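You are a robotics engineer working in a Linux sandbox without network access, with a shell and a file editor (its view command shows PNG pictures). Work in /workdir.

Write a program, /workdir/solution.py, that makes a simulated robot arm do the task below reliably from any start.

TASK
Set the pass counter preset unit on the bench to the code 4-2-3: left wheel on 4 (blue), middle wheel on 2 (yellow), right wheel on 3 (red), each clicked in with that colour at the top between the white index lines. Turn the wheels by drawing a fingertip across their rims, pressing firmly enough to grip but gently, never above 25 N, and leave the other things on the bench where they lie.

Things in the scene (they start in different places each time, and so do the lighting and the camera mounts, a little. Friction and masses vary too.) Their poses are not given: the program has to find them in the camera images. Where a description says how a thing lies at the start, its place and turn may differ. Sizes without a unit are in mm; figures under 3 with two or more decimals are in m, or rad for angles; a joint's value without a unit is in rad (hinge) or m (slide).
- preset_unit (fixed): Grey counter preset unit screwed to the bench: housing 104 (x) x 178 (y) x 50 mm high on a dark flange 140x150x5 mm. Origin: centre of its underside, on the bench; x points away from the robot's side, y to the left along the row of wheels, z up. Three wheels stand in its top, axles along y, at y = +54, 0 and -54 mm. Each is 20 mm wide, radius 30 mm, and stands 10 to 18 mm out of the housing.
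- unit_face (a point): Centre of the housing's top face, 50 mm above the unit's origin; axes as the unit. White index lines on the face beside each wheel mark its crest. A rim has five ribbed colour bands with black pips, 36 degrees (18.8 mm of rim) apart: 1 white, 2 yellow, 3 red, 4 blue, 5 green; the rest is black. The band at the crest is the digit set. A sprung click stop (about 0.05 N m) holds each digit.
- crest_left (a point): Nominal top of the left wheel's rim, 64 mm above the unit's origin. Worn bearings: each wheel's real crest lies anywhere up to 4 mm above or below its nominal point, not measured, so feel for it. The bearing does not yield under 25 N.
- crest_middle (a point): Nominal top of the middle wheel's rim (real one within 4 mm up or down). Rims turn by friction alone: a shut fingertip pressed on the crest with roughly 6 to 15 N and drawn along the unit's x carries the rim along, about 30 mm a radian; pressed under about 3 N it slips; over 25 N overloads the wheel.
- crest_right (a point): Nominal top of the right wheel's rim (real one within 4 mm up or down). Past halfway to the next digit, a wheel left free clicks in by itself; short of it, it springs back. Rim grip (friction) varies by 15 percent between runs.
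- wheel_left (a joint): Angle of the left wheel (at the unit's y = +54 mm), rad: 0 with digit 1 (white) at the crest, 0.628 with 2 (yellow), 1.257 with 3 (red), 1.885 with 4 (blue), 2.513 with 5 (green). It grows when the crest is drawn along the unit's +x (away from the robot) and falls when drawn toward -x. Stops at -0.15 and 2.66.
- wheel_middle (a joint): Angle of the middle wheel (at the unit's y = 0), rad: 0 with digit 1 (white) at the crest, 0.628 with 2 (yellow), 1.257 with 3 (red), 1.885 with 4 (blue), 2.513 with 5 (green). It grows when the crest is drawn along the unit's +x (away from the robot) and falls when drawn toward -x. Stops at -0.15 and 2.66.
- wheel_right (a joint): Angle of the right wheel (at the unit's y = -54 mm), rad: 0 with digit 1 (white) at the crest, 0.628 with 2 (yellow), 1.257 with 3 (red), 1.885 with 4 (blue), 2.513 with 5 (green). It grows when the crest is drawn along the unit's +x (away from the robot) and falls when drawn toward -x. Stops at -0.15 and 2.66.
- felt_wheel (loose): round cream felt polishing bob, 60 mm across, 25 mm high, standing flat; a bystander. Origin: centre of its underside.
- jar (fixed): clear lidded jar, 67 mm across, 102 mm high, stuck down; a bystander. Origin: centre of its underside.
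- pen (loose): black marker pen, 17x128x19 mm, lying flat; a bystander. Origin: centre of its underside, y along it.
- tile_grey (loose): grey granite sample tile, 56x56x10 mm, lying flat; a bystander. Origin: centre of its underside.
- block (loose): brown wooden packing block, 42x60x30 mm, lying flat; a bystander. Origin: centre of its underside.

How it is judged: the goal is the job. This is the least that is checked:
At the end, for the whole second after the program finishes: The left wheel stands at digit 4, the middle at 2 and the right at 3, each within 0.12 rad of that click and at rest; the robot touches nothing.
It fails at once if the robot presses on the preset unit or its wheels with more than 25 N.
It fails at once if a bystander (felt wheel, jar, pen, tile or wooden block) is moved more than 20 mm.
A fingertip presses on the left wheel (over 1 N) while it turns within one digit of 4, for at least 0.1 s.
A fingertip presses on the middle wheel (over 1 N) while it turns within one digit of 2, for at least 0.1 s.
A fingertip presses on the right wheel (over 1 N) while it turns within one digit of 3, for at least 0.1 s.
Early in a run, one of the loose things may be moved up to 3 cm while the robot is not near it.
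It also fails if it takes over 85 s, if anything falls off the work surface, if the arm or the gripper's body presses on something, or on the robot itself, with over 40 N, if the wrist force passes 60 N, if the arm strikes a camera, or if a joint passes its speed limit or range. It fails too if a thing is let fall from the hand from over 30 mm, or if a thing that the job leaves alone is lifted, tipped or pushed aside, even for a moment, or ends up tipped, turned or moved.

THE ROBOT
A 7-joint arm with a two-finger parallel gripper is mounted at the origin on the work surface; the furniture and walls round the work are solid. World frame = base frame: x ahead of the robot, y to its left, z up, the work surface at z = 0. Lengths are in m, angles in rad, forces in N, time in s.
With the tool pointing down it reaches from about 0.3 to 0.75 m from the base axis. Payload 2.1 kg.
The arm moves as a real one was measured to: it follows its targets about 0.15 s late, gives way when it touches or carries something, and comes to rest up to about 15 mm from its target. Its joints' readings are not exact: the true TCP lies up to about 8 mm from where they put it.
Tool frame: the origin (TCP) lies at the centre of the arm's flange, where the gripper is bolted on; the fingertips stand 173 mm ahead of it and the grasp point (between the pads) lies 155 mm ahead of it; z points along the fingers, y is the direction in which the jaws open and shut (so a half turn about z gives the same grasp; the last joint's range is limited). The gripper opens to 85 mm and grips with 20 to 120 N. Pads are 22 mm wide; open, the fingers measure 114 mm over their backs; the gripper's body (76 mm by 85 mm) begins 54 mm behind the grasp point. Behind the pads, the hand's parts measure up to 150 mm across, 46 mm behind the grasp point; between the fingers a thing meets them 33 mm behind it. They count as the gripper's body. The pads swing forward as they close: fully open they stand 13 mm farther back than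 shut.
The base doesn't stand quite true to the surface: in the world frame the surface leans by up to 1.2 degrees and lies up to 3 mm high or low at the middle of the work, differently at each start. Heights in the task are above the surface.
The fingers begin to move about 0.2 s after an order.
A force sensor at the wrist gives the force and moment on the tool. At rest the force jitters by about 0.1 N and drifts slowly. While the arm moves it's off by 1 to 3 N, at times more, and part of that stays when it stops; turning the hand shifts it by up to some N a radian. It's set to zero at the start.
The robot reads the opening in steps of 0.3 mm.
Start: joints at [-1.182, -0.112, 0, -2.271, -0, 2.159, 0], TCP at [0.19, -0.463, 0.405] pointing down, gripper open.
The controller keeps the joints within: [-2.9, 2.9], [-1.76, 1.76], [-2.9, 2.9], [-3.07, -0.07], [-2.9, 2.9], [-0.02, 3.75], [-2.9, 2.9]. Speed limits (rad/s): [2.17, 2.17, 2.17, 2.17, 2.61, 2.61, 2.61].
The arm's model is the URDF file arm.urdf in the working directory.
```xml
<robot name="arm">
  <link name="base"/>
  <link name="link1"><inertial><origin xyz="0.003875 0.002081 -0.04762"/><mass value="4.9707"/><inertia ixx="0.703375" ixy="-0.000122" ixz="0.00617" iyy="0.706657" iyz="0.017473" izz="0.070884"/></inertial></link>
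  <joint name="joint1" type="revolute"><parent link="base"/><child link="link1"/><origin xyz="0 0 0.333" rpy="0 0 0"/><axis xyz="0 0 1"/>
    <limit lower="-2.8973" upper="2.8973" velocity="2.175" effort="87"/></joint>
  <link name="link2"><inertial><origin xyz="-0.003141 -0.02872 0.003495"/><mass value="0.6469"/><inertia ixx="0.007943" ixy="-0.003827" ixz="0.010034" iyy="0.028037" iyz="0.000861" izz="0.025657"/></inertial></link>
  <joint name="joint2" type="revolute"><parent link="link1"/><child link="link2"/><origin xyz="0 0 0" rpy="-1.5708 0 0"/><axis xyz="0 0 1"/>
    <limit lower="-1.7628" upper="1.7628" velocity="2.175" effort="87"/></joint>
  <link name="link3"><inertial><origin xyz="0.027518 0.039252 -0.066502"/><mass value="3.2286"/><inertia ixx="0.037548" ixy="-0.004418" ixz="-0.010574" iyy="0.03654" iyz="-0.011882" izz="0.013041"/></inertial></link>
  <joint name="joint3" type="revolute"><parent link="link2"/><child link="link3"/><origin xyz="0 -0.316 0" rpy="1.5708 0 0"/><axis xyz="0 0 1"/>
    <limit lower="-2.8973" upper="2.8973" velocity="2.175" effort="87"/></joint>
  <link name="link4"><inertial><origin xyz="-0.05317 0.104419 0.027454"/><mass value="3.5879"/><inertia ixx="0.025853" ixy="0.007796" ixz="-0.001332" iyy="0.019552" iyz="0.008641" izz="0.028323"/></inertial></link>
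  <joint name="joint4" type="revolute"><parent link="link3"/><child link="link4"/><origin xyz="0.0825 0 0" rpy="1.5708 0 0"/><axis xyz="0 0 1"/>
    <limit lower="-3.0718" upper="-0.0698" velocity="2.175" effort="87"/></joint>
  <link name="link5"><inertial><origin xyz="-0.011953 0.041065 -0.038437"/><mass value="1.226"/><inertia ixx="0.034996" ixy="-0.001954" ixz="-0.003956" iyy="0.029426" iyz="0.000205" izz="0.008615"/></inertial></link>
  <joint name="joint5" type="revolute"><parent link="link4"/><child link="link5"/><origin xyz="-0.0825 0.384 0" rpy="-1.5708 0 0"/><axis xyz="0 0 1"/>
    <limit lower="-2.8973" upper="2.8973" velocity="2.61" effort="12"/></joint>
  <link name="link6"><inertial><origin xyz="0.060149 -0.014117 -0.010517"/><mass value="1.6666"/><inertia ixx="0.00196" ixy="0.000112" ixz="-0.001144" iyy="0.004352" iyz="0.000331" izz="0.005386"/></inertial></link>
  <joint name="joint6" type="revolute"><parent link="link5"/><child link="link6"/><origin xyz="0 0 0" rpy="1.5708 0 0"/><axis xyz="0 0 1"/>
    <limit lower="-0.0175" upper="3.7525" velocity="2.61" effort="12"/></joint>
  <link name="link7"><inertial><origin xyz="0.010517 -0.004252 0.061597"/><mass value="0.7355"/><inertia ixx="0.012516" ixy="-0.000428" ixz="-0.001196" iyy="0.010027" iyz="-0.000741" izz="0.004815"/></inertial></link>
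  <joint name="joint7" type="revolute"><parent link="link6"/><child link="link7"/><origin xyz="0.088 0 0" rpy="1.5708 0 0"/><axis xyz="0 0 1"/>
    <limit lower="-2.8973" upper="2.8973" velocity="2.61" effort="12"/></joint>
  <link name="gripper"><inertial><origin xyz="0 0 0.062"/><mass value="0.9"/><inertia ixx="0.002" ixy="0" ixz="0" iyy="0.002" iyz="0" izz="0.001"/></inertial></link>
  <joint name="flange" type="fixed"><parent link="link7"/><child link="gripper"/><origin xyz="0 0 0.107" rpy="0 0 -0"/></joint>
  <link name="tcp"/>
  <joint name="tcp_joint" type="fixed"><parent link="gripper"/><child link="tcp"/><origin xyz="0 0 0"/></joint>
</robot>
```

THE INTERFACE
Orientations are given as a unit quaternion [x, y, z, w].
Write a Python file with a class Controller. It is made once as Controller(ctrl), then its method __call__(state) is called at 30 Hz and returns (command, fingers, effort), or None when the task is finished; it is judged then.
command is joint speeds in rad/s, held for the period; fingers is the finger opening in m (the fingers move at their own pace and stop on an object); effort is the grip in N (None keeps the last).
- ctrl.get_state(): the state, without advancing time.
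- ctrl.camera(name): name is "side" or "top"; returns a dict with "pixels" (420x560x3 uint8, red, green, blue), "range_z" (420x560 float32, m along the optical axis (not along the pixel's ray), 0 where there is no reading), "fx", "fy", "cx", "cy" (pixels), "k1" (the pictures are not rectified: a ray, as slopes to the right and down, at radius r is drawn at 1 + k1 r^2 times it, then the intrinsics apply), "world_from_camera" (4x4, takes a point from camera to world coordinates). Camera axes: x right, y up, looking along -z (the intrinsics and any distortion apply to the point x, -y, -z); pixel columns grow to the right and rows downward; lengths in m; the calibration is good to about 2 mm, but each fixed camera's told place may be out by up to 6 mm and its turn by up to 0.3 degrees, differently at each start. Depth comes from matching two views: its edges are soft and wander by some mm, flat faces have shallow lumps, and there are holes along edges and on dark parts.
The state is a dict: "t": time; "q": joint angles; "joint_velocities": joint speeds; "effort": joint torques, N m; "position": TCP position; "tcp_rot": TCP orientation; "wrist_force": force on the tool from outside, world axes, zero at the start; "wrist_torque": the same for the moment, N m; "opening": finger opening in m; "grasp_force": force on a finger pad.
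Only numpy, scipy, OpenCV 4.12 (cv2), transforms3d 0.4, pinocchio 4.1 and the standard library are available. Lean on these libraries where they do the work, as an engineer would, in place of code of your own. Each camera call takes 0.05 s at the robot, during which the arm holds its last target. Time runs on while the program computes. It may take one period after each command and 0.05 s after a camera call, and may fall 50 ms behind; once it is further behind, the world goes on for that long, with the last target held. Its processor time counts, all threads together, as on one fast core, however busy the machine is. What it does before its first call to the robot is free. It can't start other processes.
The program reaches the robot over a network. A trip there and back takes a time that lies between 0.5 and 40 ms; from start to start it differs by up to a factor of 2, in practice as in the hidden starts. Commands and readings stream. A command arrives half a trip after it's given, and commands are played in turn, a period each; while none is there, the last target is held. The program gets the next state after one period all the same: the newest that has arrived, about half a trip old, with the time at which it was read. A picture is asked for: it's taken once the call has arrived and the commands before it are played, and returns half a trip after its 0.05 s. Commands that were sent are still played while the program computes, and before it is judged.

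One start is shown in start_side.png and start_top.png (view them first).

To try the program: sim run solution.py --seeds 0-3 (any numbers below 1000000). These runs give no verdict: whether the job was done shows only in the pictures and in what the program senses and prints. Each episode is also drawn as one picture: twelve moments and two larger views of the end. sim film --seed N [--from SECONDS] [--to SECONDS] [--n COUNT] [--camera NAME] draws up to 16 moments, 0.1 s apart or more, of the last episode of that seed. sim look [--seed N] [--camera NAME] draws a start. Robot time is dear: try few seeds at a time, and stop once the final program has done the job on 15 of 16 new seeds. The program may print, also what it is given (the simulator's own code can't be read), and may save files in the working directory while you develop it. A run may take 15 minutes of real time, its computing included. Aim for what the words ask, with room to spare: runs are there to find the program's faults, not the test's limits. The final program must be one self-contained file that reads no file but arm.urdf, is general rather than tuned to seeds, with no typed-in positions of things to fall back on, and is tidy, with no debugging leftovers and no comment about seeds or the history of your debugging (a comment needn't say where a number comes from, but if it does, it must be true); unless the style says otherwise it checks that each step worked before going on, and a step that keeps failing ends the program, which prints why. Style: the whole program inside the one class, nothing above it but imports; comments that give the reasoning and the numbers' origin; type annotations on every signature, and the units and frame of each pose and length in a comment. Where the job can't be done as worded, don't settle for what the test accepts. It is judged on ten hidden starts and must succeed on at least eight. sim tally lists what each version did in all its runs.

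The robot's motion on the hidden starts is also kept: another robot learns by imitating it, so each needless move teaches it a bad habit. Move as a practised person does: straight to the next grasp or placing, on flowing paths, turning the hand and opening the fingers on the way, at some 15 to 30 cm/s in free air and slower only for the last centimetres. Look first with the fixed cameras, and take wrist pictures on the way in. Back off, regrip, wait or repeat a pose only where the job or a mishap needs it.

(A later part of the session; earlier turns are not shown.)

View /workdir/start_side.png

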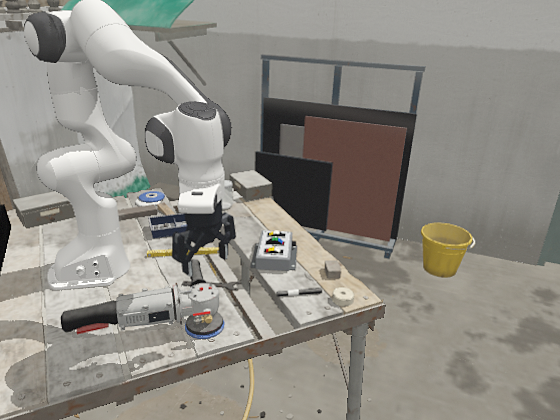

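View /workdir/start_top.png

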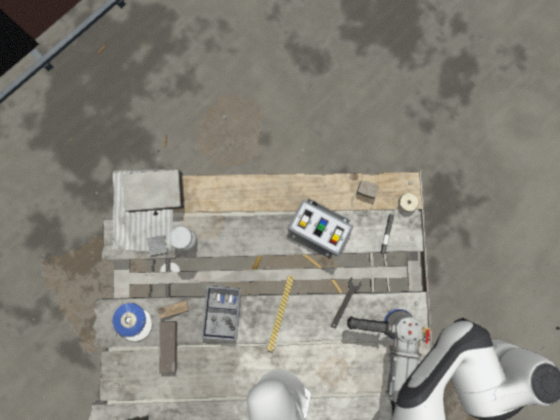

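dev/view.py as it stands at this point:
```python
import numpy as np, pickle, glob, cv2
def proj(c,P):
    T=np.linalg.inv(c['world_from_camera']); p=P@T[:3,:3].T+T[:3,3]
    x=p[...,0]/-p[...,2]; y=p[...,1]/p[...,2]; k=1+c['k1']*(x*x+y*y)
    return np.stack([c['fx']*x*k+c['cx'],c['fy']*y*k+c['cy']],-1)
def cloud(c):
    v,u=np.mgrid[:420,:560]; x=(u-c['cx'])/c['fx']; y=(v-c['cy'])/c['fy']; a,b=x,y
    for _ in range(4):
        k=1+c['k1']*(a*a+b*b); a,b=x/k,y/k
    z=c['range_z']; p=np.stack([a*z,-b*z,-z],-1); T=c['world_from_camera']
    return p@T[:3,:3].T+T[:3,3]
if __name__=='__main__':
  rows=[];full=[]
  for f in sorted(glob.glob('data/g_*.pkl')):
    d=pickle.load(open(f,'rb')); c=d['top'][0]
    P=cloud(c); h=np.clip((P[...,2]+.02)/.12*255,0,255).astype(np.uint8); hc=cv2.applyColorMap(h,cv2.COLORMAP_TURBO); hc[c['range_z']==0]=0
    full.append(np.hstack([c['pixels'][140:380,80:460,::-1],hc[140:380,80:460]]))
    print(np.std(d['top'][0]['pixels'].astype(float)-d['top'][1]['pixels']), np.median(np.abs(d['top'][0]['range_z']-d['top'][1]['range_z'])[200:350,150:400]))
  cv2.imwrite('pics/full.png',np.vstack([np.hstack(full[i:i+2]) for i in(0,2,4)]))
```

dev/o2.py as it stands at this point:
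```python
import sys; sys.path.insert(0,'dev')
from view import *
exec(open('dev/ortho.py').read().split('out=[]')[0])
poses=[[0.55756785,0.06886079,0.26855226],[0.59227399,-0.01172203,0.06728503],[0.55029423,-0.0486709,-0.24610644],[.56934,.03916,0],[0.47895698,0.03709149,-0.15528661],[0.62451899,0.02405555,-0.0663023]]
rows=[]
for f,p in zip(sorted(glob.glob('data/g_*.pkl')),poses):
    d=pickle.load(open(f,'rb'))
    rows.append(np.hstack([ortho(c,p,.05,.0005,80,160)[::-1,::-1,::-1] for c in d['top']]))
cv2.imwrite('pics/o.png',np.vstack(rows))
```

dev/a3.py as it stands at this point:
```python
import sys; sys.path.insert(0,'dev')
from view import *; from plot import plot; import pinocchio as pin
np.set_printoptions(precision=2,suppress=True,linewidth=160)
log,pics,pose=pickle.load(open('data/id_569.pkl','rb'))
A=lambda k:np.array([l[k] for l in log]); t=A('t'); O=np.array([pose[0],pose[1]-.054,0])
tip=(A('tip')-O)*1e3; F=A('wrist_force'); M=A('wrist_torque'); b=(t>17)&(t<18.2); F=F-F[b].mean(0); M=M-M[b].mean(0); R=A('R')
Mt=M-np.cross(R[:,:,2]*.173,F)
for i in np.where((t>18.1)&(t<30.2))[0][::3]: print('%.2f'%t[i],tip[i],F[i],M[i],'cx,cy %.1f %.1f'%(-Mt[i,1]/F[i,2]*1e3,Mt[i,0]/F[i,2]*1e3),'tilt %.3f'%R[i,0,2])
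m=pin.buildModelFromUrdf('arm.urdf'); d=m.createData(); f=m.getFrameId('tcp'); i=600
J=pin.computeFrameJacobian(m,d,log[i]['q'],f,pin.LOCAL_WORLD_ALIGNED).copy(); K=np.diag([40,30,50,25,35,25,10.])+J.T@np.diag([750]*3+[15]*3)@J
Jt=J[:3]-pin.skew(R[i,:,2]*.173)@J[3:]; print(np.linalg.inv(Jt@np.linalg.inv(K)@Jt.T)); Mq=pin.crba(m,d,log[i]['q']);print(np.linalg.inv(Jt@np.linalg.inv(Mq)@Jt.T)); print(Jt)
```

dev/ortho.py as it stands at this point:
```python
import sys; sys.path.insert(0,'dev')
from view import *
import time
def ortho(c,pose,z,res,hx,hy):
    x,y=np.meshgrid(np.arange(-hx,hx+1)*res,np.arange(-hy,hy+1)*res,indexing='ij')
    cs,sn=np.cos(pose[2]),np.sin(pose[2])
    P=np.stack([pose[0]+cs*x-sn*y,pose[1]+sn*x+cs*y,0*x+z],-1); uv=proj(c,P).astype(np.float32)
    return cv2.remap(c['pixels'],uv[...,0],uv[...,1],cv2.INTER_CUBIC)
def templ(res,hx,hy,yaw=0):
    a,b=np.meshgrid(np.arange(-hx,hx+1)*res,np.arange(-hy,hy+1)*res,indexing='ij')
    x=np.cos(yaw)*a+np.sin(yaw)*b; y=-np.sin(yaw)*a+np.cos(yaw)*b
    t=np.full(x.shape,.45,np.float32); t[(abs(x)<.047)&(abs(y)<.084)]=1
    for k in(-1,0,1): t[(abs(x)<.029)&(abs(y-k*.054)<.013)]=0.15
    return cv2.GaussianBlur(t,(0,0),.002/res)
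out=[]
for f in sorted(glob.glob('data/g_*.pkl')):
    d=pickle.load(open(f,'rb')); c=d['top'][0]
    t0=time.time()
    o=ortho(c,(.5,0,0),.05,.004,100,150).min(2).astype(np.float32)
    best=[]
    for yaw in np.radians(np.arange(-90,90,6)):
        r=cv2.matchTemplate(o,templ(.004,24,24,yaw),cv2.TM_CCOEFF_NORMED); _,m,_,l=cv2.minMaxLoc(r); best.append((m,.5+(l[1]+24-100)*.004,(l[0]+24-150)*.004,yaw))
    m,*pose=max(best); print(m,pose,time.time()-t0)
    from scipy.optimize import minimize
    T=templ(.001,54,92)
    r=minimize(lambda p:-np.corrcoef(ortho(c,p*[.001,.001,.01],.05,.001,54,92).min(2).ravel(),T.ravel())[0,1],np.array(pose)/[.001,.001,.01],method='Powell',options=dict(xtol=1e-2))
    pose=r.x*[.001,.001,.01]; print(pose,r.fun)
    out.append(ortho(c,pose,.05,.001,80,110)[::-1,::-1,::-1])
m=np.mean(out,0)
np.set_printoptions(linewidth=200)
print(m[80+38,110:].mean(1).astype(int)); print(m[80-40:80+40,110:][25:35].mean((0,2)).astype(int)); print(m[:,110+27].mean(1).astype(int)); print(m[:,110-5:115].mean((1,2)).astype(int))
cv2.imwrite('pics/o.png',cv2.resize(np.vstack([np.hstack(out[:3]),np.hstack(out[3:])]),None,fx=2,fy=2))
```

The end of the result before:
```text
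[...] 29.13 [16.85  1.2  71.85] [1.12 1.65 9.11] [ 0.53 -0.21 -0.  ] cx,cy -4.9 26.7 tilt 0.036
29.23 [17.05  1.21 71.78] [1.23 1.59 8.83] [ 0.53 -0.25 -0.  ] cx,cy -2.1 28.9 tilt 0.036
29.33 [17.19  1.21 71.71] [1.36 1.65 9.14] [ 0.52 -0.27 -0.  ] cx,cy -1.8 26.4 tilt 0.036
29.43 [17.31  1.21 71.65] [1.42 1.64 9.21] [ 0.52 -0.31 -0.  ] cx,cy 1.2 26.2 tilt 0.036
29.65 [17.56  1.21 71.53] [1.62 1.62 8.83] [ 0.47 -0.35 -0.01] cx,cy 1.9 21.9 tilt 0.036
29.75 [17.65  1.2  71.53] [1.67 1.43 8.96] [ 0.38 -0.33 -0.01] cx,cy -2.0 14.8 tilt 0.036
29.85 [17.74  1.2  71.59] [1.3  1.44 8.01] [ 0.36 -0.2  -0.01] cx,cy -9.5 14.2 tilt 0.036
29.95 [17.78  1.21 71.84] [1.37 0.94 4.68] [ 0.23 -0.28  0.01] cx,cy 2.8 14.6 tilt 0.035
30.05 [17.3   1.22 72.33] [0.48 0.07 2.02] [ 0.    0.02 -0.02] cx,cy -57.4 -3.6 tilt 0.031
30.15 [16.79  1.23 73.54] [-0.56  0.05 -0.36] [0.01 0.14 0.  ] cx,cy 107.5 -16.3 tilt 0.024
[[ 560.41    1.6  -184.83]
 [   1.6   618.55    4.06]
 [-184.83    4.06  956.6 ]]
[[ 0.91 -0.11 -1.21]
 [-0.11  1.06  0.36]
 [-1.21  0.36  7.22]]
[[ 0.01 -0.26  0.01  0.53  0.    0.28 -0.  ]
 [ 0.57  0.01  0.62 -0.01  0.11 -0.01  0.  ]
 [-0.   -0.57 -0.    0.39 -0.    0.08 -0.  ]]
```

```bash
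cd /workdir; cat > dev/cap.py <<'E'
import sys; sys.path.insert(0,'dev')
from view import *; from scipy.spatial.transform import Rotation as Ro
np.set_printoptions(precision=1,suppress=True,linewidth=160)
exec(open('dev/ortho.py').read().split('out=[]')[0])
log,pics,pose=pickle.load(open('data/id_569.pkl','rb')); ims=[]
for st,top,side in pics[1:]:
    R=Ro.from_quat(st['tcp_rot']).as_matrix(); c=st['position']-R[:,2]*.189
    o=ortho(top,(c[0],c[1],0),c[2],.001,70,70); g=o.mean(2).astype(np.float32)
    r=np.hypot(*np.mgrid[-42:43,-42:43]); T=np.clip((r-33)/3+.5,0,1).astype(np.float32)
    m=cv2.matchTemplate(g,T,cv2.TM_CCOEFF_NORMED,mask=(r<41).astype(np.float32)); _,s,_,l=cv2.minMaxLoc(m); off=np.array(l[::-1])-28
    P=cloud(top); d=np.hypot(P[...,0]-c[0]-off[0]*1e-3,P[...,1]-c[1]-off[1]*1e-3); k=(d<.022)&(top['range_z']>0)&(P[...,2]>.3)
    print(off,round(s,2),'z above',np.median(P[k][:,2])-st['position'][2],k.sum(),'tilt',R[:2,2]*1e3)
    rr=np.hypot(*(np.mgrid[-70:71,-70:71]-off[:,None,None])).round(); pr=np.array([g[rr==i].mean() for i in range(20,50,2)])
    ims.append(cv2.resize(o[::-1,::-1,::-1],None,fx=2,fy=2))
print(pr)
cv2.imwrite('pics/o.png',np.vstack([np.hstack(ims[:4]),np.hstack(ims[5:])]))
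for f in sorted(glob.glob('data/g_*.pkl')):
    d=pickle.load(open(f,'rb'))
E
python dev/cap.py
```

View /workdir/pics/o.png

```text
[ 2 -3] 0.9 z above 0.18757828979752988 314 tilt [-10.2   4.6]
[ 2 -3] 0.9 z above 0.18771818186043315 318 tilt [-16.3  -1. ]
[ 2 -3] 0.9 z above 0.18923491197679804 299 tilt [-13.5  -1.3]
[ 2 -3] 0.9 z above 0.18799137950393868 295 tilt [ 9.1 -1.7]
[ 3 -3] 0.93 z above 0.1876831895217383 310 tilt [23.2 -1.6]
[ 2 -3] 0.9 z above 0.18861109185820146 300 tilt [35.9 -1.9]
[ 2 -3] 0.9 z above 0.18855710560027705 322 tilt [16.7 -1.3]
[ 3 -4] 0.87 z above 0.18731874995604686 308 tilt [-17.5   0.1]
[ 3 -4] 0.88 z above 0.1876484304141124 311 tilt [-11.9  -0.6]
[ 85.9  87.   86.9  84.7  82.1  88.5 120.9 160.7 178.  175.8 170.8 166.2 163.3 162.2 163.4]
```

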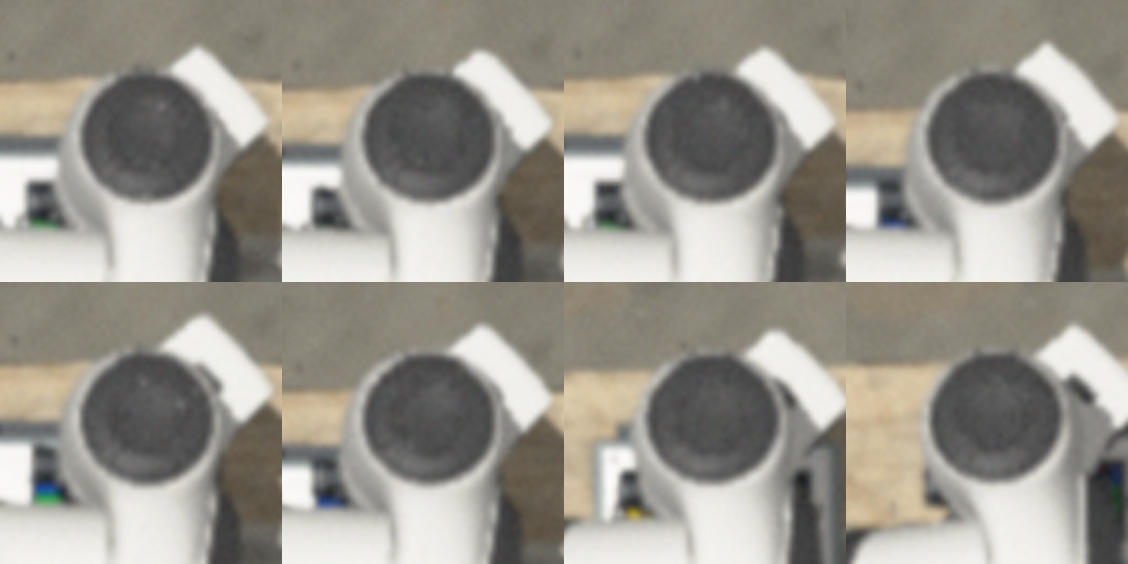

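```bash
cd /workdir; cat > solution.py <<'E'
from collections import deque
from collections.abc import Iterator
from typing import Any

import cv2
import numpy as np
import pinocchio as pin
from scipy.interpolate import BPoly
from scipy.optimize import least_squares


class Controller:
    """Sets the counter preset unit to 4-2-3, one fingertip stroke for each wheel.

    The top camera gives the unit's pose and the wheels' angles. The shut fingertip feels for a
    rim, presses on it and follows it over the crest for as long a path as the wheel must roll.
    The wheels are taken from right to left, away from the side camera, so that this camera can
    check each wheel before the next is touched.

    Units are m, rad, N and s. Frames: "world" is the robot's base frame; "unit" has its origin
    under the housing's centre, x along the strokes, y along the row of wheels and z up.
    """

    DT = 1 / 30

    # The unit, from the task's description (m, unit frame). Wheels are listed right to left.
    NAMES = ("right", "middle", "left")
    CODE = (3, 2, 4)
    WHEEL_Y = (-0.054, 0.0, 0.054)
    FACE_Z = 0.050
    CREST_Z = 0.064
    RADIUS = 0.030
    DIGIT = np.pi / 5  # rad from one click to the next
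    # RGB of bands 1 to 5 as the cameras show them; only their departure from grey is used.
    BANDS = np.array([[240, 240, 240], [240, 205, 10], [205, 25, 30], [40, 100, 210], [35, 150, 65]])
    SET_WITHIN = 0.10  # rad; a wheel read further from its click than this is stroked again
    MAX_STROKES = 4  # for each wheel; one should do

    # The hand (m, tool frame). The pads' 22 mm width lies along the stroke: that gives the
    # longest flat to roll on, and the drag acts across the finger linkage, where it is rigid.
    TIP_AHEAD = 0.173
    TIP_HALF = 0.011
    GRIP = 30.0  # N; enough to keep the fingers shut
    # The dark round cap on top of the wrist, on the tool's axis; measured in top pictures.
    CAP_BEHIND = 0.187
    CAP_RADIUS = 0.033

    # The arm acts as springs between its targets and its joints. These were fitted to its
    # joint torques: N m/rad at the joints, plus N/m and N m/rad at the flange.
    JOINT_SPRINGS = np.diag([40.0, 30.0, 50.0, 25.0, 35.0, 25.0, 10.0])
    FLANGE_SPRINGS = np.diag([750.0, 750.0, 750.0, 15.0, 15.0, 15.0])
    # Its readings trail the targets by about 0.19 s, round trip included: the expected tip
    # position is the mean of the references of these ages (s).
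    LAGS = np.array([0.11, 0.15, 0.19, 0.23, 0.27])
    # Joint friction leaves the tip some 6 mm off; this outer loop takes that out.
    GAIN = 0.8
    TRIM_RATE = 4.0  # 1/s
    MAX_JOINT_SPEED = 1.3  # rad/s; 60 % of the lowest limit

    CRUISE = 0.28  # m/s in free air
    ACCELERATION = 0.5  # m/s^2
    FEEL_SPEED = 0.025  # m/s; keeps the bump at first touch below the pressing force
    STROKE_SPEED = 0.035  # m/s, mean along the rim
    TOUCH = 2.5  # N; above the force sensor's error in slow motion
    PRESS = 9.0  # N; inside the 6 to 15 N that grips, far from 25 N
    TOO_HARD = 18.0  # N; a stroke is given up here
    PRESS_RATE = 0.003  # m/s of target depth for each N of force error

    def __init__(self, ctrl: Any) -> None:
        self.ctrl = ctrl
        self.model = pin.buildModelFromUrdf("arm.urdf")
        self.data = self.model.createData()
        self.flange = self.model.getFrameId("tcp")
        self.job = self._job()

        self.state: dict[str, Any] = {}
        self.tip = np.zeros(3)  # fingertip by the joint readings (m, world)
        self.point = np.zeros(3)  # fingertip reference (m, world)
        self.rotation = np.eye(3)  # tool orientation reference (world)
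        self.speed = 0.0  # of the reference (m/s)
        self.leave = np.zeros(3)  # direction in which the next path sets out (world)
        self.history: deque[np.ndarray] = deque(maxlen=12)  # rows of time and reference
        self.trim = np.zeros(3)  # integrated correction of the reference (m, world)
        self.push = np.zeros(3)  # force that the targets are wound up to exert (N, world)
        self.free_joints = np.zeros(7)  # joint targets without that wind-up
        self.joint_target = np.zeros(7)  # the sum of all commands so far
        self.force_zero = np.zeros(3)  # wrist force with nothing touched (N, world)

        self.origin = np.zeros(3)  # of the unit, as the top camera places it (m, world)
        self.axes = np.eye(3)  # columns: the unit's axes (world)
        self.angles = np.zeros(3)  # of the wheels, as last read
        self.side_shift = np.zeros(2)  # error of the side camera's told pose (pixels)
        # The middle of the row of crests, by the joint readings (m, unit frame). Sight and
        # touch move it off its nominal place to cancel the errors of camera and arm.
        self.crest = np.array([0.0, 0.0, self.CREST_Z])
        self.crest_felt = False

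    def __call__(self, state: dict[str, Any]) -> tuple[np.ndarray, float, float] | None:
        self.state = state
        self.tip = self._kinematics(state["q"])[0]
        command = next(self.job, None)
        return None if command is None else (command, 0.0, self.GRIP)

    # ---------------------------------------------------------------- the job

    def _job(self) -> Iterator[np.ndarray]:
        """Yields joint speeds until the code is set or a step has failed for good."""
        self.free_joints = self.state["q"].copy()
        self.joint_target = self.state["q"].copy()
        self.point, self.rotation, _ = self._kinematics(self.state["q"])
        try:
            self._survey()
            yield from self._set_wheels()
            print("Code set; wheels read, left to right:", self._digits())
        except RuntimeError as reason:
            print("Stopped:", reason)

    def _set_wheels(self) -> Iterator[np.ndarray]:
        """Strokes the wheels until a last look, with the hand clear, finds all three set."""
        strokes = [0, 0, 0]
        unchecked = None
        while True:
            waiting = [w for w in range(3) if w != unchecked and not self._is_set(w)]
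            if not waiting:
                yield from self._withdraw()
                self._check([0, 1, 2])
                unchecked = None
                if all(self._is_set(w) for w in range(3)):
                    return
                continue

            wheel = waiting[0]
            if strokes[wheel] == self.MAX_STROKES:
                raise RuntimeError(f"the {self.NAMES[wheel]} wheel will not set; left to right "
                                   f"the wheels read {self._digits()}")
            start, length = self._plan_stroke(wheel)
            yield from self._approach(wheel, start)
            if unchecked is not None:
                # The hand has slowed down here anyway, and is behind the wheel last turned.
                previous, unchecked = unchecked, None
                self._check([previous])
                if not self._is_set(previous):
                    continue
            strokes[wheel] += 1
            if (yield from self._feel()):
                yield from self._stroke(wheel, length)
            unchecked = wheel

    def _turn_needed(self, wheel: int) -> float:
        """The angle (rad) from the wheel's last reading to its digit of the code."""
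        return (self.CODE[wheel] - 1) * self.DIGIT - self.angles[wheel]

    def _is_set(self, wheel: int) -> bool:
        return abs(self._turn_needed(wheel)) < self.SET_WITHIN

    def _digits(self) -> str:
        return ", ".join(f"{1 + angle / self.DIGIT:.2f}" for angle in self.angles[::-1])

    def _plan_stroke(self, wheel: int) -> tuple[float, float]:
        """The stroke's start and signed length (m along the path of _rim_point).

        A wheel can stick between clicks, so it is rolled the whole way. Three digits, centred on
        the crest, take the tip 5 mm below it, which clears the housing by 5 mm or more. The first
        stroke ends well down the far slope, because that slope shows where along x the crest is.
        """
        reach = 0.029  # m from the crest: half of three digits, and a little for misreading
        length = float(np.clip(self._turn_needed(wheel) * self.RADIUS, -2 * reach, 2 * reach))
        end = abs(length) / 2 if self.crest_felt else max(abs(length) / 2, 0.023)
        return np.sign(length) * end - length, length

    # ---------------------------------------------------------------- moves

    def _approach(self, wheel: int, start: float) -> Iterator[np.ndarray]:
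        """Flies to just above the start (m along the rim path) of a stroke."""
        def above(height: float) -> np.ndarray:
            """The point (m, world) this high (m) over the start."""
            spot = self.crest + self._rim_point(start)[0] + [0, self.WHEEL_Y[wheel], height]
            return self.origin + self.axes @ spot

        if self.crest_felt:
            # Two crests differ by up to 8 mm, and by 1 mm more for the bench's lean.
            yield from self._glide(self.point + 0.025 * self.leave, above(0.036), above(0.011),
                                   self.FEEL_SPEED)
            return
        # Keep the height until over the unit; the fingers shut and the hand turns on the way.
        # Crest (4 mm), bench (6 mm) and arm (8 mm) add up to 18 mm of doubt about the height.
        level = above(0.12)
        level[2] = max(level[2], self.point[2])
        yield from self._glide((self.point + level) / 2, level, above(0.045), 0.05)
        if self.state["opening"] > 0.003:
            raise RuntimeError("the fingers did not shut")
        self._sight_wrist()
        yield from self._glide(self.point - [0, 0, 0.008], above(0.028), above(0.018), self.FEEL_SPEED)

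    def _feel(self) -> Iterator[np.ndarray]:
        """Sinks until the tip touches; returns whether it did.

        It sinks straight down, so that where it lands on the rim does not depend on the crest's
        unknown height. The force sensor's offset is tracked from readings at least 0.1 s old.
        """
        forces = [self.state["wrist_force"]] * 3
        floor = self.point[2] - (0.030 if self.crest_felt else 0.045)
        self.speed, self.leave = 0.0, np.array([0.0, 0.0, 1.0])
        while self.point[2] > floor:
            self.force_zero = np.median(forces[-15:-2], axis=0)
            if self._force()[2] > self.TOUCH and len(forces) > 6:
                return True
            forces.append(self.state["wrist_force"])
            yield self._servo(self.point - [0, 0, self.FEEL_SPEED * self.DT])
        print("No rim felt where one was expected.")
        return False

    def _stroke(self, wheel: int, length: float) -> Iterator[np.ndarray]:
        """Presses on the rim just touched and rolls it by length (m, positive along unit x)."""
        def tip_here() -> np.ndarray:
            """The tip (m) in the unit frame, with y counted from this wheel."""
            return self.axes.T @ (self.tip - self.origin) - [0, self.WHEEL_Y[wheel], 0]

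        touched = [tip_here()]
        prior_x = self.crest[0]
        self._fit_crest(np.array(touched), prior_x)
        self.history.clear()  # the tip has stopped on the rim, whatever the references were
        duration = 0.3 + abs(length) / self.STROKE_SPEED
        clock = 0.0
        for step in range(int((duration + 2.5) / self.DT)):
            if np.linalg.norm(self._force()) > self.TOO_HARD:
                print(f"Stroke on the {self.NAMES[wheel]} wheel given up: the force rose too high.")
                break
            place = self._rim_place(tip_here() - self.crest)[0]
            normal = self.axes @ self._rim_point(place)[1]
            pressing = self._force() @ normal
            if pressing > 2 * self.TOUCH:
                touched.append(tip_here())
                self._fit_crest(np.array(touched), prior_x)
                clock += self.DT  # the stroke only advances while the tip grips
            start = self._rim_place(touched[0] - self.crest)[0]
            place = self._rim_place(tip_here() - self.crest)[0]
            if clock > duration and abs(start + length - place) < 0.001:
                break
            share = (1 - np.cos(np.pi * min(clock / duration, 1.0))) / 2
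            goal = start + share * length
            spot = self.crest + self._rim_point(goal)[0] + [0, self.WHEEL_Y[wheel], 0]
            # The wheel is all but free, so the push must point at its axle. It takes effect
            # when the tip is about halfway to the goal.
            self.push = -self.PRESS * self.axes @ self._rim_point((place + goal) / 2)[1]
            if step > 5:
                self.trim += normal * self.PRESS_RATE * (pressing - self.PRESS) * self.DT
            yield self._servo(self.origin + self.axes @ spot, normal)
        self.crest_felt = True
        self.leave = normal

    def _withdraw(self) -> Iterator[np.ndarray]:
        """Lifts the tip 45 mm, out of the side camera's view of the wheels, and lets it arrive."""
        end = self.point + 0.010 * self.leave + [0, 0, 0.035]
        yield from self._glide(self.point + 0.015 * self.leave, end - [0, 0, 0.010], end, 0.0)
        for _ in range(int(self.LAGS.mean() / self.DT)):
            yield self._servo(end)
        self.leave = np.zeros(3)

    def _glide(self, first: np.ndarray, second: np.ndarray, end: np.ndarray,
               end_speed: float) -> Iterator[np.ndarray]:
        """Follows a cubic Bezier curve (control points in m, world), squaring up to the unit."""
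        curve = BPoly(np.array([self.point, first, second, end])[:, None], [0, 1])
        points = curve(np.linspace(0, 1, 200))
        along = np.r_[0, np.cumsum(np.linalg.norm(np.diff(points, axis=0), axis=1))]
        start_rotation = self.rotation
        turn = pin.log3(self.axes @ np.diag([1.0, -1.0, -1.0]) @ start_rotation.T)
        done = 0.0
        while done < along[-1]:
            braking = np.sqrt(end_speed**2 + 2 * self.ACCELERATION * (along[-1] - done))
            self.speed = min(self.CRUISE, self.speed + self.ACCELERATION * self.DT, braking)
            done = min(done + self.speed * self.DT, along[-1])
            self.rotation = pin.exp3(turn * np.sin(np.pi / 2 * done / along[-1]) ** 2) @ start_rotation
            self.push *= 0.6  # lets go of a rim within 0.2 s
            yield self._servo(np.array([np.interp(done, along, axis) for axis in points.T]))
        self.speed = end_speed

    # ---------------------------------------------------------------- the tip on a rim

    def _rim_point(self, place: float) -> tuple[np.ndarray, np.ndarray]:
        """The tip's centre (m from the crest) and the rim's normal at a place, in unit axes.

        The tip's flat crosses the crest in a straight line; beyond that its edge rides down the
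        rim on an arc. Place is the distance (m) along this path from its middle. Without slip,
        the rim rolls by just that distance on both parts.
        """
        flat = np.clip(place, -self.TIP_HALF, self.TIP_HALF)
        angle = (place - flat) / self.RADIUS
        normal = np.array([np.sin(angle), 0.0, np.cos(angle)])
        return np.array([flat, 0.0, -self.RADIUS]) + self.RADIUS * normal, normal

    def _rim_place(self, tips: np.ndarray) -> tuple[np.ndarray, np.ndarray]:
        """Place on, and gap above, the rim path (m) for tips (m from the crest, unit axes)."""
        flat = np.clip(tips[..., 0], -self.TIP_HALF, self.TIP_HALF)
        x, z = tips[..., 0] - flat, tips[..., 2] + self.RADIUS
        return flat + self.RADIUS * np.arctan2(x, z), np.hypot(x, z) - self.RADIUS

    def _fit_crest(self, touched: np.ndarray, prior_x: float) -> None:
        """Fits the crest's x and z to tip positions on the rim (m, unit frame).

        The prior x is good to some 3 mm. The path's shape is good to some 0.2 mm, counted once
        for all points, since the hand's tilt puts the same error into all of them.
        """
        def misfit(xz: np.ndarray) -> np.ndarray:
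            gaps = self._rim_place(touched - [xz[0], 0, xz[1]])[1]
            return np.r_[gaps / (0.0002 * np.sqrt(len(gaps))), (xz[0] - prior_x) / 0.003]

        self.crest[[0, 2]] = least_squares(misfit, self.crest[[0, 2]], method="lm", xtol=1e-4).x

    # ---------------------------------------------------------------- the arm

    def _force(self) -> np.ndarray:
        """The contact force on the tip (N, world)."""
        return self.state["wrist_force"] - self.force_zero

    def _kinematics(self, joints: np.ndarray) -> tuple[np.ndarray, np.ndarray, np.ndarray]:
        """Tip position (m), tool orientation and the flange's Jacobian, all in the world frame."""
        jacobian = pin.computeFrameJacobian(self.model, self.data, joints, self.flange,
                                            pin.LOCAL_WORLD_ALIGNED)
        pose = pin.updateFramePlacement(self.model, self.data, self.flange)
        return pose.translation + self.TIP_AHEAD * pose.rotation[:, 2], pose.rotation.copy(), jacobian

    def _servo(self, point: np.ndarray, normal: np.ndarray | None = None) -> np.ndarray:
        """Joint speeds that take the tip to point (m, world) while it exerts self.push.

        On a rim, position errors along its normal (world) are left to the force control.
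        """
        now = self.state["t"]
        self.point = point
        self.history.append(np.r_[now, point])
        times, *axes = np.array(self.history).T
        trail = np.array([np.interp(now - self.LAGS, times, axis) for axis in axes])
        error = trail.mean(axis=1) - self.tip
        # In fast motion the error is mostly doubt about the lag, so the loop fades out.
        error /= 1 + (np.linalg.norm(trail[:, 0] - trail[:, -1]) / np.ptp(self.LAGS) / 0.12) ** 4
        if normal is not None:
            error -= normal * (normal @ error)
        self.trim = np.clip(self.trim + self.TRIM_RATE * error * self.DT, -0.02, 0.02)
        goal = point + self.trim + self.GAIN * error

        # Newton steps with joint 3 left at its start value, which keeps the elbow upright.
        moving = [0, 1, 3, 4, 5, 6]
        for _ in range(3):
            tip, rotation, jacobian = self._kinematics(self.free_joints)
            at_tip = jacobian.copy()
            at_tip[:3] -= pin.skew(self.TIP_AHEAD * rotation[:, 2]) @ jacobian[3:]
            miss = np.r_[goal - tip, pin.log3(self.rotation @ rotation.T)]
            self.free_joints[moving] += np.linalg.solve(at_tip[:, moving], miss)
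        springs = self.JOINT_SPRINGS + jacobian.T @ self.FLANGE_SPRINGS @ jacobian
        wind_up = np.linalg.solve(springs, at_tip[:3].T @ self.push)

        speeds = (self.free_joints + wind_up - self.joint_target) / self.DT
        speeds /= max(1.0, np.abs(speeds).max() / self.MAX_JOINT_SPEED)
        self.joint_target += speeds * self.DT
        return speeds

    # ---------------------------------------------------------------- vision

    def _survey(self) -> None:
        """Finds the unit, reads its wheels from above and aligns the side camera with them."""
        for _ in range(3):
            top = self.ctrl.camera("top")
            if self._find_unit(top):
                readings = [self._read_wheel(top, w, np.zeros((1, 2))) for w in range(3)]
                if None not in readings:
                    self.angles = np.array(readings)
                    self._align_side(self.ctrl.camera("side"))
                    return
        raise RuntimeError("the top camera shows no unit with three readable wheels")

    def _check(self, wheels: list[int]) -> None:
        """Reads these wheels anew from the side, each at the height that fits it best."""
        # A crest 4 mm off moves by 1.1 pixels, and the common shift may be off by as much.
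        shifts = self.side_shift + np.arange(-2.25, 2.3, 0.25)[:, None] * [0, 1]
        for _ in range(3):
            side = self.ctrl.camera("side")
            readings = [self._read_wheel(side, w, shifts) for w in wheels]
            if None not in readings:
                self.angles[wheels] = readings
                return
        raise RuntimeError("the side camera cannot read the wheels")

    @staticmethod
    def _project(camera: dict[str, Any], points: np.ndarray) -> np.ndarray:
        """Pixel columns and rows of points (m, world)."""
        pose = camera["world_from_camera"]
        local = (points - pose[:3, 3]) @ pose[:3, :3]
        slopes = local[..., :2] / local[..., 2:] * [-1, 1]
        slopes *= 1 + camera["k1"] * (slopes**2).sum(axis=-1, keepdims=True)
        return (slopes * [camera["fx"], camera["fy"]] + [camera["cx"], camera["cy"]]).astype(np.float32)

    @staticmethod
    def _grid(half_x: float, half_y: float, cell: float) -> np.ndarray:
        """Level points (m) round the origin, with x down the rows and y along them."""
        rows, columns = round(half_x / cell), round(half_y / cell)
        x, y = np.mgrid[-rows:rows + 1, -columns:columns + 1] * cell
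        return np.dstack([x, y, np.zeros_like(x)])

    def _brightness(self, camera: dict[str, Any], points: np.ndarray) -> np.ndarray:
        """The darkest colour channel at a grid of points (m, world): high only on pale things."""
        pixels = self._project(camera, points)
        return cv2.remap(camera["pixels"], pixels, None, cv2.INTER_CUBIC).min(axis=2).astype(np.float32)

    def _face_pattern(self, points: np.ndarray, cell: float) -> np.ndarray:
        """The unit's brightness from above at a grid of points (m, unit frame), cell (m) apart.

        Measured in top pictures: a pale 96 x 170 mm plate with a grey edge and 57 x 25 mm slots.
        """
        def inside(half_x: float, half_y: float, y: float) -> np.ndarray:
            depth = np.minimum(half_x - abs(points[..., 0]), half_y - abs(points[..., 1] - y))
            return np.clip(0.5 + depth / cell, 0, 1)

        slots = sum(inside(0.0285, 0.0125, y) for y in self.WHEEL_Y)
        return (0.45 + 0.55 * inside(0.048, 0.085, 0.0) - 0.8 * slots).astype(np.float32)

    def _find_unit(self, top: dict[str, Any]) -> bool:
        """Sets the unit's pose by matching its face in the top picture; False if nothing fits.

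        The face is taken at its nominal height: seen from so nearly above, that is better than
        the depth picture, which can be a centimetre off.
        """
        cell = 0.004
        area = self._grid(0.40, 0.70, cell) + [0.5, 0.0, self.FACE_Z]  # the reach ahead of the robot
        view = self._brightness(top, area)
        patch = self._grid(0.096, 0.096, cell)
        matches = []
        for yaw in np.radians(np.arange(-84, 85, 7)):  # its x points away from the robot
            pattern = self._face_pattern(patch @ pin.rpy.rpyToMatrix(0, 0, yaw), cell)
            _, score, _, corner = cv2.minMaxLoc(cv2.matchTemplate(view, pattern, cv2.TM_CCOEFF_NORMED))
            matches.append((score, *area[corner[1] + len(patch) // 2, corner[0] + len(patch) // 2, :2], yaw))

        # Refine on the plate and the slots' edges; the wheels' own colours would pull the fit.
        cell = 0.002
        face = self._grid(0.052, 0.088, cell)
        pattern = cv2.GaussianBlur(self._face_pattern(face, cell), (0, 0), 1.0)
        from_wheel = abs(face[..., 1, None] - self.WHEEL_Y).min(axis=-1)
        used = (from_wheel > 0.011) | (abs(face[..., 0]) > 0.027)
        pattern = (pattern[used] - pattern[used].mean()) / pattern[used].std()

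        def misfit(pose: np.ndarray) -> np.ndarray:
            points = face @ pin.rpy.rpyToMatrix(0, 0, pose[2]).T + [pose[0], pose[1], self.FACE_Z]
            seen = self._brightness(top, points)[used].astype(float)
            return (seen - seen.mean()) / (seen.std() + 1e-6) - pattern

        def slopes(pose: np.ndarray) -> np.ndarray:
            steps = np.diag([0.001, 0.001, 0.01])  # a third of a pixel
            return np.array([(misfit(pose + s) - misfit(pose - s)) / (2 * s.sum()) for s in steps]).T

        fit = least_squares(misfit, max(matches)[1:], slopes, method="lm", max_nfev=8)
        self.origin = np.array([fit.x[0], fit.x[1], 0.0])
        self.axes = pin.rpy.rpyToMatrix(0, 0, fit.x[2])
        return 1 - np.mean(fit.fun**2) / 2 > 0.7  # the correlation of picture and pattern

    def _sight_wrist(self) -> None:
        """Moves the crests' place by how far the wrist is seen from where its readings put it.

        Camera and arm together can be out by 15 mm, too much for a rim 20 mm wide. With the wrist
        over the unit, the same camera sees both in the same direction and most of that cancels.
        """
        cell, search = 0.001, 0.025
        radius = np.linalg.norm(self._grid(0.040, 0.040, cell), axis=2)
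        disc = np.clip(0.5 + (radius - self.CAP_RADIUS) / 0.003, 0, 1).astype(np.float32)
        for _ in range(3):
            top = self.ctrl.camera("top")
            tip, rotation, _ = self._kinematics(self.ctrl.get_state()["q"])
            cap = tip - (self.TIP_AHEAD + self.CAP_BEHIND) * rotation[:, 2]
            view = self._brightness(top, cap + self._grid(0.040 + search, 0.040 + search, cell))
            scores = cv2.matchTemplate(view, disc, cv2.TM_CCOEFF_NORMED,
                                       mask=(radius < 0.040).astype(np.float32))
            _, score, _, corner = cv2.minMaxLoc(scores)
            if score > 0.6:
                offset = np.array(corner[::-1]) * cell - search
                self.crest[:2] = -self.axes[:2, :2].T @ offset
                return
        raise RuntimeError("the top camera does not show the wrist where it should be")

    def _match_rim(self, camera: dict[str, Any], wheel: int, angles: np.ndarray,
                   shifts: np.ndarray) -> np.ndarray:
        """How well a wheel's colours fit (at most 1), for each shift (pixels) and angle (rad).

        A band is only some five pixels long, so the rim is drawn as the camera would blur it and
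        compared as a whole. Leaving out grey and scale makes this blind to the arm's shadow.
        """
        around = np.linspace(-1.0, 1.0, 101)  # rad from the crest: the part out of the housing
        normals = np.c_[np.sin(around), np.zeros_like(around), np.cos(around)] @ self.axes.T
        axle = self.origin + self.axes @ [0, self.WHEEL_Y[wheel], self.CREST_Z - self.RADIUS]
        across = np.linspace(-0.0086, 0.0086, 7)[:, None] * self.axes[:, 1]  # 7 strips of 20/7 mm
        drawn = self._project(camera, axle + self.RADIUS * normals[:, None] + across)
        to_camera = camera["world_from_camera"][:3, 3] - axle
        facing = np.maximum(normals @ to_camera, 0)

        low, high = drawn.min(axis=(0, 1)).astype(int) - 2, drawn.max(axis=(0, 1)).astype(int) + 4
        pixels = np.mgrid[low[0]:high[0], low[1]:high[1]].reshape(2, -1).T.astype(np.float32)
        squared = ((drawn[:, :, None] - pixels) ** 2).sum(axis=-1)
        near = squared[facing > 0].min(axis=(0, 1)) < 2.0**2
        cover = facing[:, None] * np.exp(-squared[..., near] / (2 * 0.7**2)).sum(axis=1)

        band = (angles[:, None] - around) / self.DIGIT
        share = np.clip(0.5 + (0.5 - abs(band[..., None] - np.arange(5))) * self.DIGIT / 0.02, 0, 1)
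        expected = cover.T @ (share @ self.BANDS)
        spots = (pixels[near] + shifts[:, None]).astype(np.float32)
        seen = cv2.remap(camera["pixels"], spots, None, cv2.INTER_LINEAR).astype(np.float32)

        def hues(colours: np.ndarray) -> np.ndarray:
            rows = (colours - colours.mean(axis=-1, keepdims=True)).reshape(len(colours), -1)
            return rows / (np.linalg.norm(rows, axis=1, keepdims=True) + 1e-6)

        return hues(seen) @ hues(expected).T

    def _read_wheel(self, camera: dict[str, Any], wheel: int, shifts: np.ndarray) -> float | None:
        """The wheel's angle (rad) at the best of these shifts (pixels); None if none fits."""
        angles = np.arange(-0.15, 2.67, 0.02)  # from stop to stop
        scores = self._match_rim(camera, wheel, angles, shifts).max(axis=0)
        return float(angles[scores.argmax()]) if scores.max() > 0.65 else None

    def _align_side(self, side: dict[str, Any]) -> None:
        """Finds the shift (pixels) at which the side camera shows the wheels as read from above."""
        steps = np.arange(-8, 8.1, 1 / 3)  # both cameras' errors come to some 25 mm, or 7 pixels
        shifts = np.stack(np.meshgrid(steps, steps), axis=-1).reshape(-1, 2)
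        total = np.zeros((len(steps), len(steps)))
        for wheel in range(3):
            scores = self._match_rim(side, wheel, self.angles[[wheel]], shifts).reshape(total.shape)
            # Each wheel may sit a pixel higher or lower than the others.
            total += cv2.dilate(scores, np.ones((7, 1), np.uint8)) + 0.1 * scores
        self.side_shift = shifts[total.argmax()]
E
cat > dev/tv.py <<'E'
import sys,glob,pickle,time; sys.path.insert(0,'.')
import numpy as np, cv2; cv2.setNumThreads(1)
from solution import Controller
np.set_printoptions(precision=3,suppress=True,linewidth=160)
class C:
    def camera(s,n): return s.p[n]
    def get_state(s): return s.st
AN=np.arange(-.15,2.67,.02)
def rd(k,cam,side=True):
    sh=k.side_shift+np.arange(-2.25,2.3,.25)[:,None]*[0,1] if side else np.zeros((1,2)); o=[]
    for w in range(3):
        S=k._match_rim(cam,w,AN,sh); i,j=np.unravel_index(S.argmax(),S.shape); o.append('%.2f(%.2f,%+.2f)'%(1+AN[j]/k.DIGIT,S.max(),sh[i,1]-k.side_shift[1]*side))
    return ' '.join(o)
if __name__=='__main__':
  for f in sorted(glob.glob('data/g_*.pkl')):
    d=pickle.load(open(f,'rb')); c=C(); c.p=dict(top=d['top'][0],side=d['side'][0]); k=Controller(c); t=time.process_time(); k._survey()
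    print('%.2fs'%(time.process_time()-t),k.origin,np.arctan2(k.axes[1,0],k.axes[0,0]).round(3),k.side_shift,'\n  top ',rd(k,d['top'][1],False),'\n  side',rd(k,d['side'][1]))
  log,pics,pose=pickle.load(open('data/id_569.pkl','rb')); c.p=dict(top=pics[0][1],side=pics[0][2]); k=Controller(c); k._survey()
  for st,top,side in pics[1:]:
    c.p=dict(top=top); c.st=st; t=time.process_time(); k._sight_wrist(); t1=time.process_time(); print(rd(k,side),k.crest,'%.3f %.3f'%(t1-t,time.process_time()-t1))
E
OMP_NUM_THREADS=1 python dev/tv.py
```

```text
0.34s [0.557 0.069 0.   ] 0.269 [3.667 2.333] 
  top  1.97(0.98,+0.00) 4.29(0.99,+0.00) 0.98(0.98,+0.00) 
  side 1.97(0.97,+0.50) 4.29(0.95,-0.25) 0.89(0.97,-0.75)
0.20s [ 0.592 -0.012  0.   ] 0.067 [0.667 1.667] 
  top  1.40(0.98,+0.00) 4.36(0.98,+0.00) 0.95(0.97,+0.00) 
  side 1.43(0.96,+0.50) 4.33(0.96,-0.50) 1.02(0.94,+0.50)
0.22s [ 0.55  -0.049  0.   ] -0.247 [-1.333 -0.667] 
  top  0.95(0.99,+0.00) 4.99(0.98,+0.00) 1.94(0.98,+0.00) 
  side 0.95(0.99,-0.50) 4.99(0.98,+0.25) 1.97(0.98,+0.25)
0.19s [0.569 0.039 0.   ] 0.0 [-1.667 -0.333] 
  top  1.97(0.99,+0.00) 4.99(0.98,+0.00) 1.97(0.99,+0.00) 
  side 1.97(0.98,-0.25) 4.96(0.88,+0.50) 1.97(0.98,+0.00)
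0.21s [0.479 0.037 0.   ] -0.153 [ 0.667 -0.333] 
  top  1.94(0.98,+0.00) 4.01(0.99,+0.00) 1.94(0.98,+0.00) 
  side 2.03(0.98,+0.00) 4.04(0.97,-1.00) 2.00(0.97,+0.75)
0.22s [0.624 0.024 0.   ] -0.067 [-0.333 -0.667] 
  top  1.27(0.99,+0.00) 4.01(0.97,+0.00) 0.95(0.95,+0.00) 
  side 1.27(0.97,-1.00) 3.98(0.94,+0.75) 0.92(0.95,+0.00)
1.97(0.95,-0.25) 4.96(0.94,+0.50) 1.97(0.98,+0.00) [-0.002  0.003  0.064] 0.027 0.013
1.97(0.95,-0.25) 4.96(0.94,+0.50) 1.97(0.98,+0.00) [-0.002  0.003  0.064] 0.025 0.012
2.10(0.85,+0.50) 4.93(0.80,+0.25) 1.97(0.98,+0.00) [-0.002  0.003  0.064] 0.025 0.012
3.37(0.93,-0.25) 4.96(0.91,+0.50) 1.97(0.98,+0.00) [-0.002  0.003  0.064] 0.025 0.013
2.00(0.88,+0.00) 4.90(0.77,+0.25) 1.97(0.98,+0.00) [-0.003  0.003  0.064] 0.026 0.013
3.12(0.92,-0.25) 4.96(0.93,+0.50) 1.97(0.98,+0.00) [-0.002  0.003  0.064] 0.026 0.012
2.99(0.94,-0.25) 4.96(0.91,+0.50) 1.97(0.98,+0.00) [-0.002  0.003  0.064] 0.025 0.013
2.96(0.97,-0.25) 4.96(0.89,+0.50) 1.97(0.97,+0.00) [-0.003  0.004  0.064] 0.026 0.014
3.02(0.96,+0.00) 4.96(0.91,+0.50) 1.97(0.96,+0.00) [-0.004  0.004  0.064] 0.026 0.013
```

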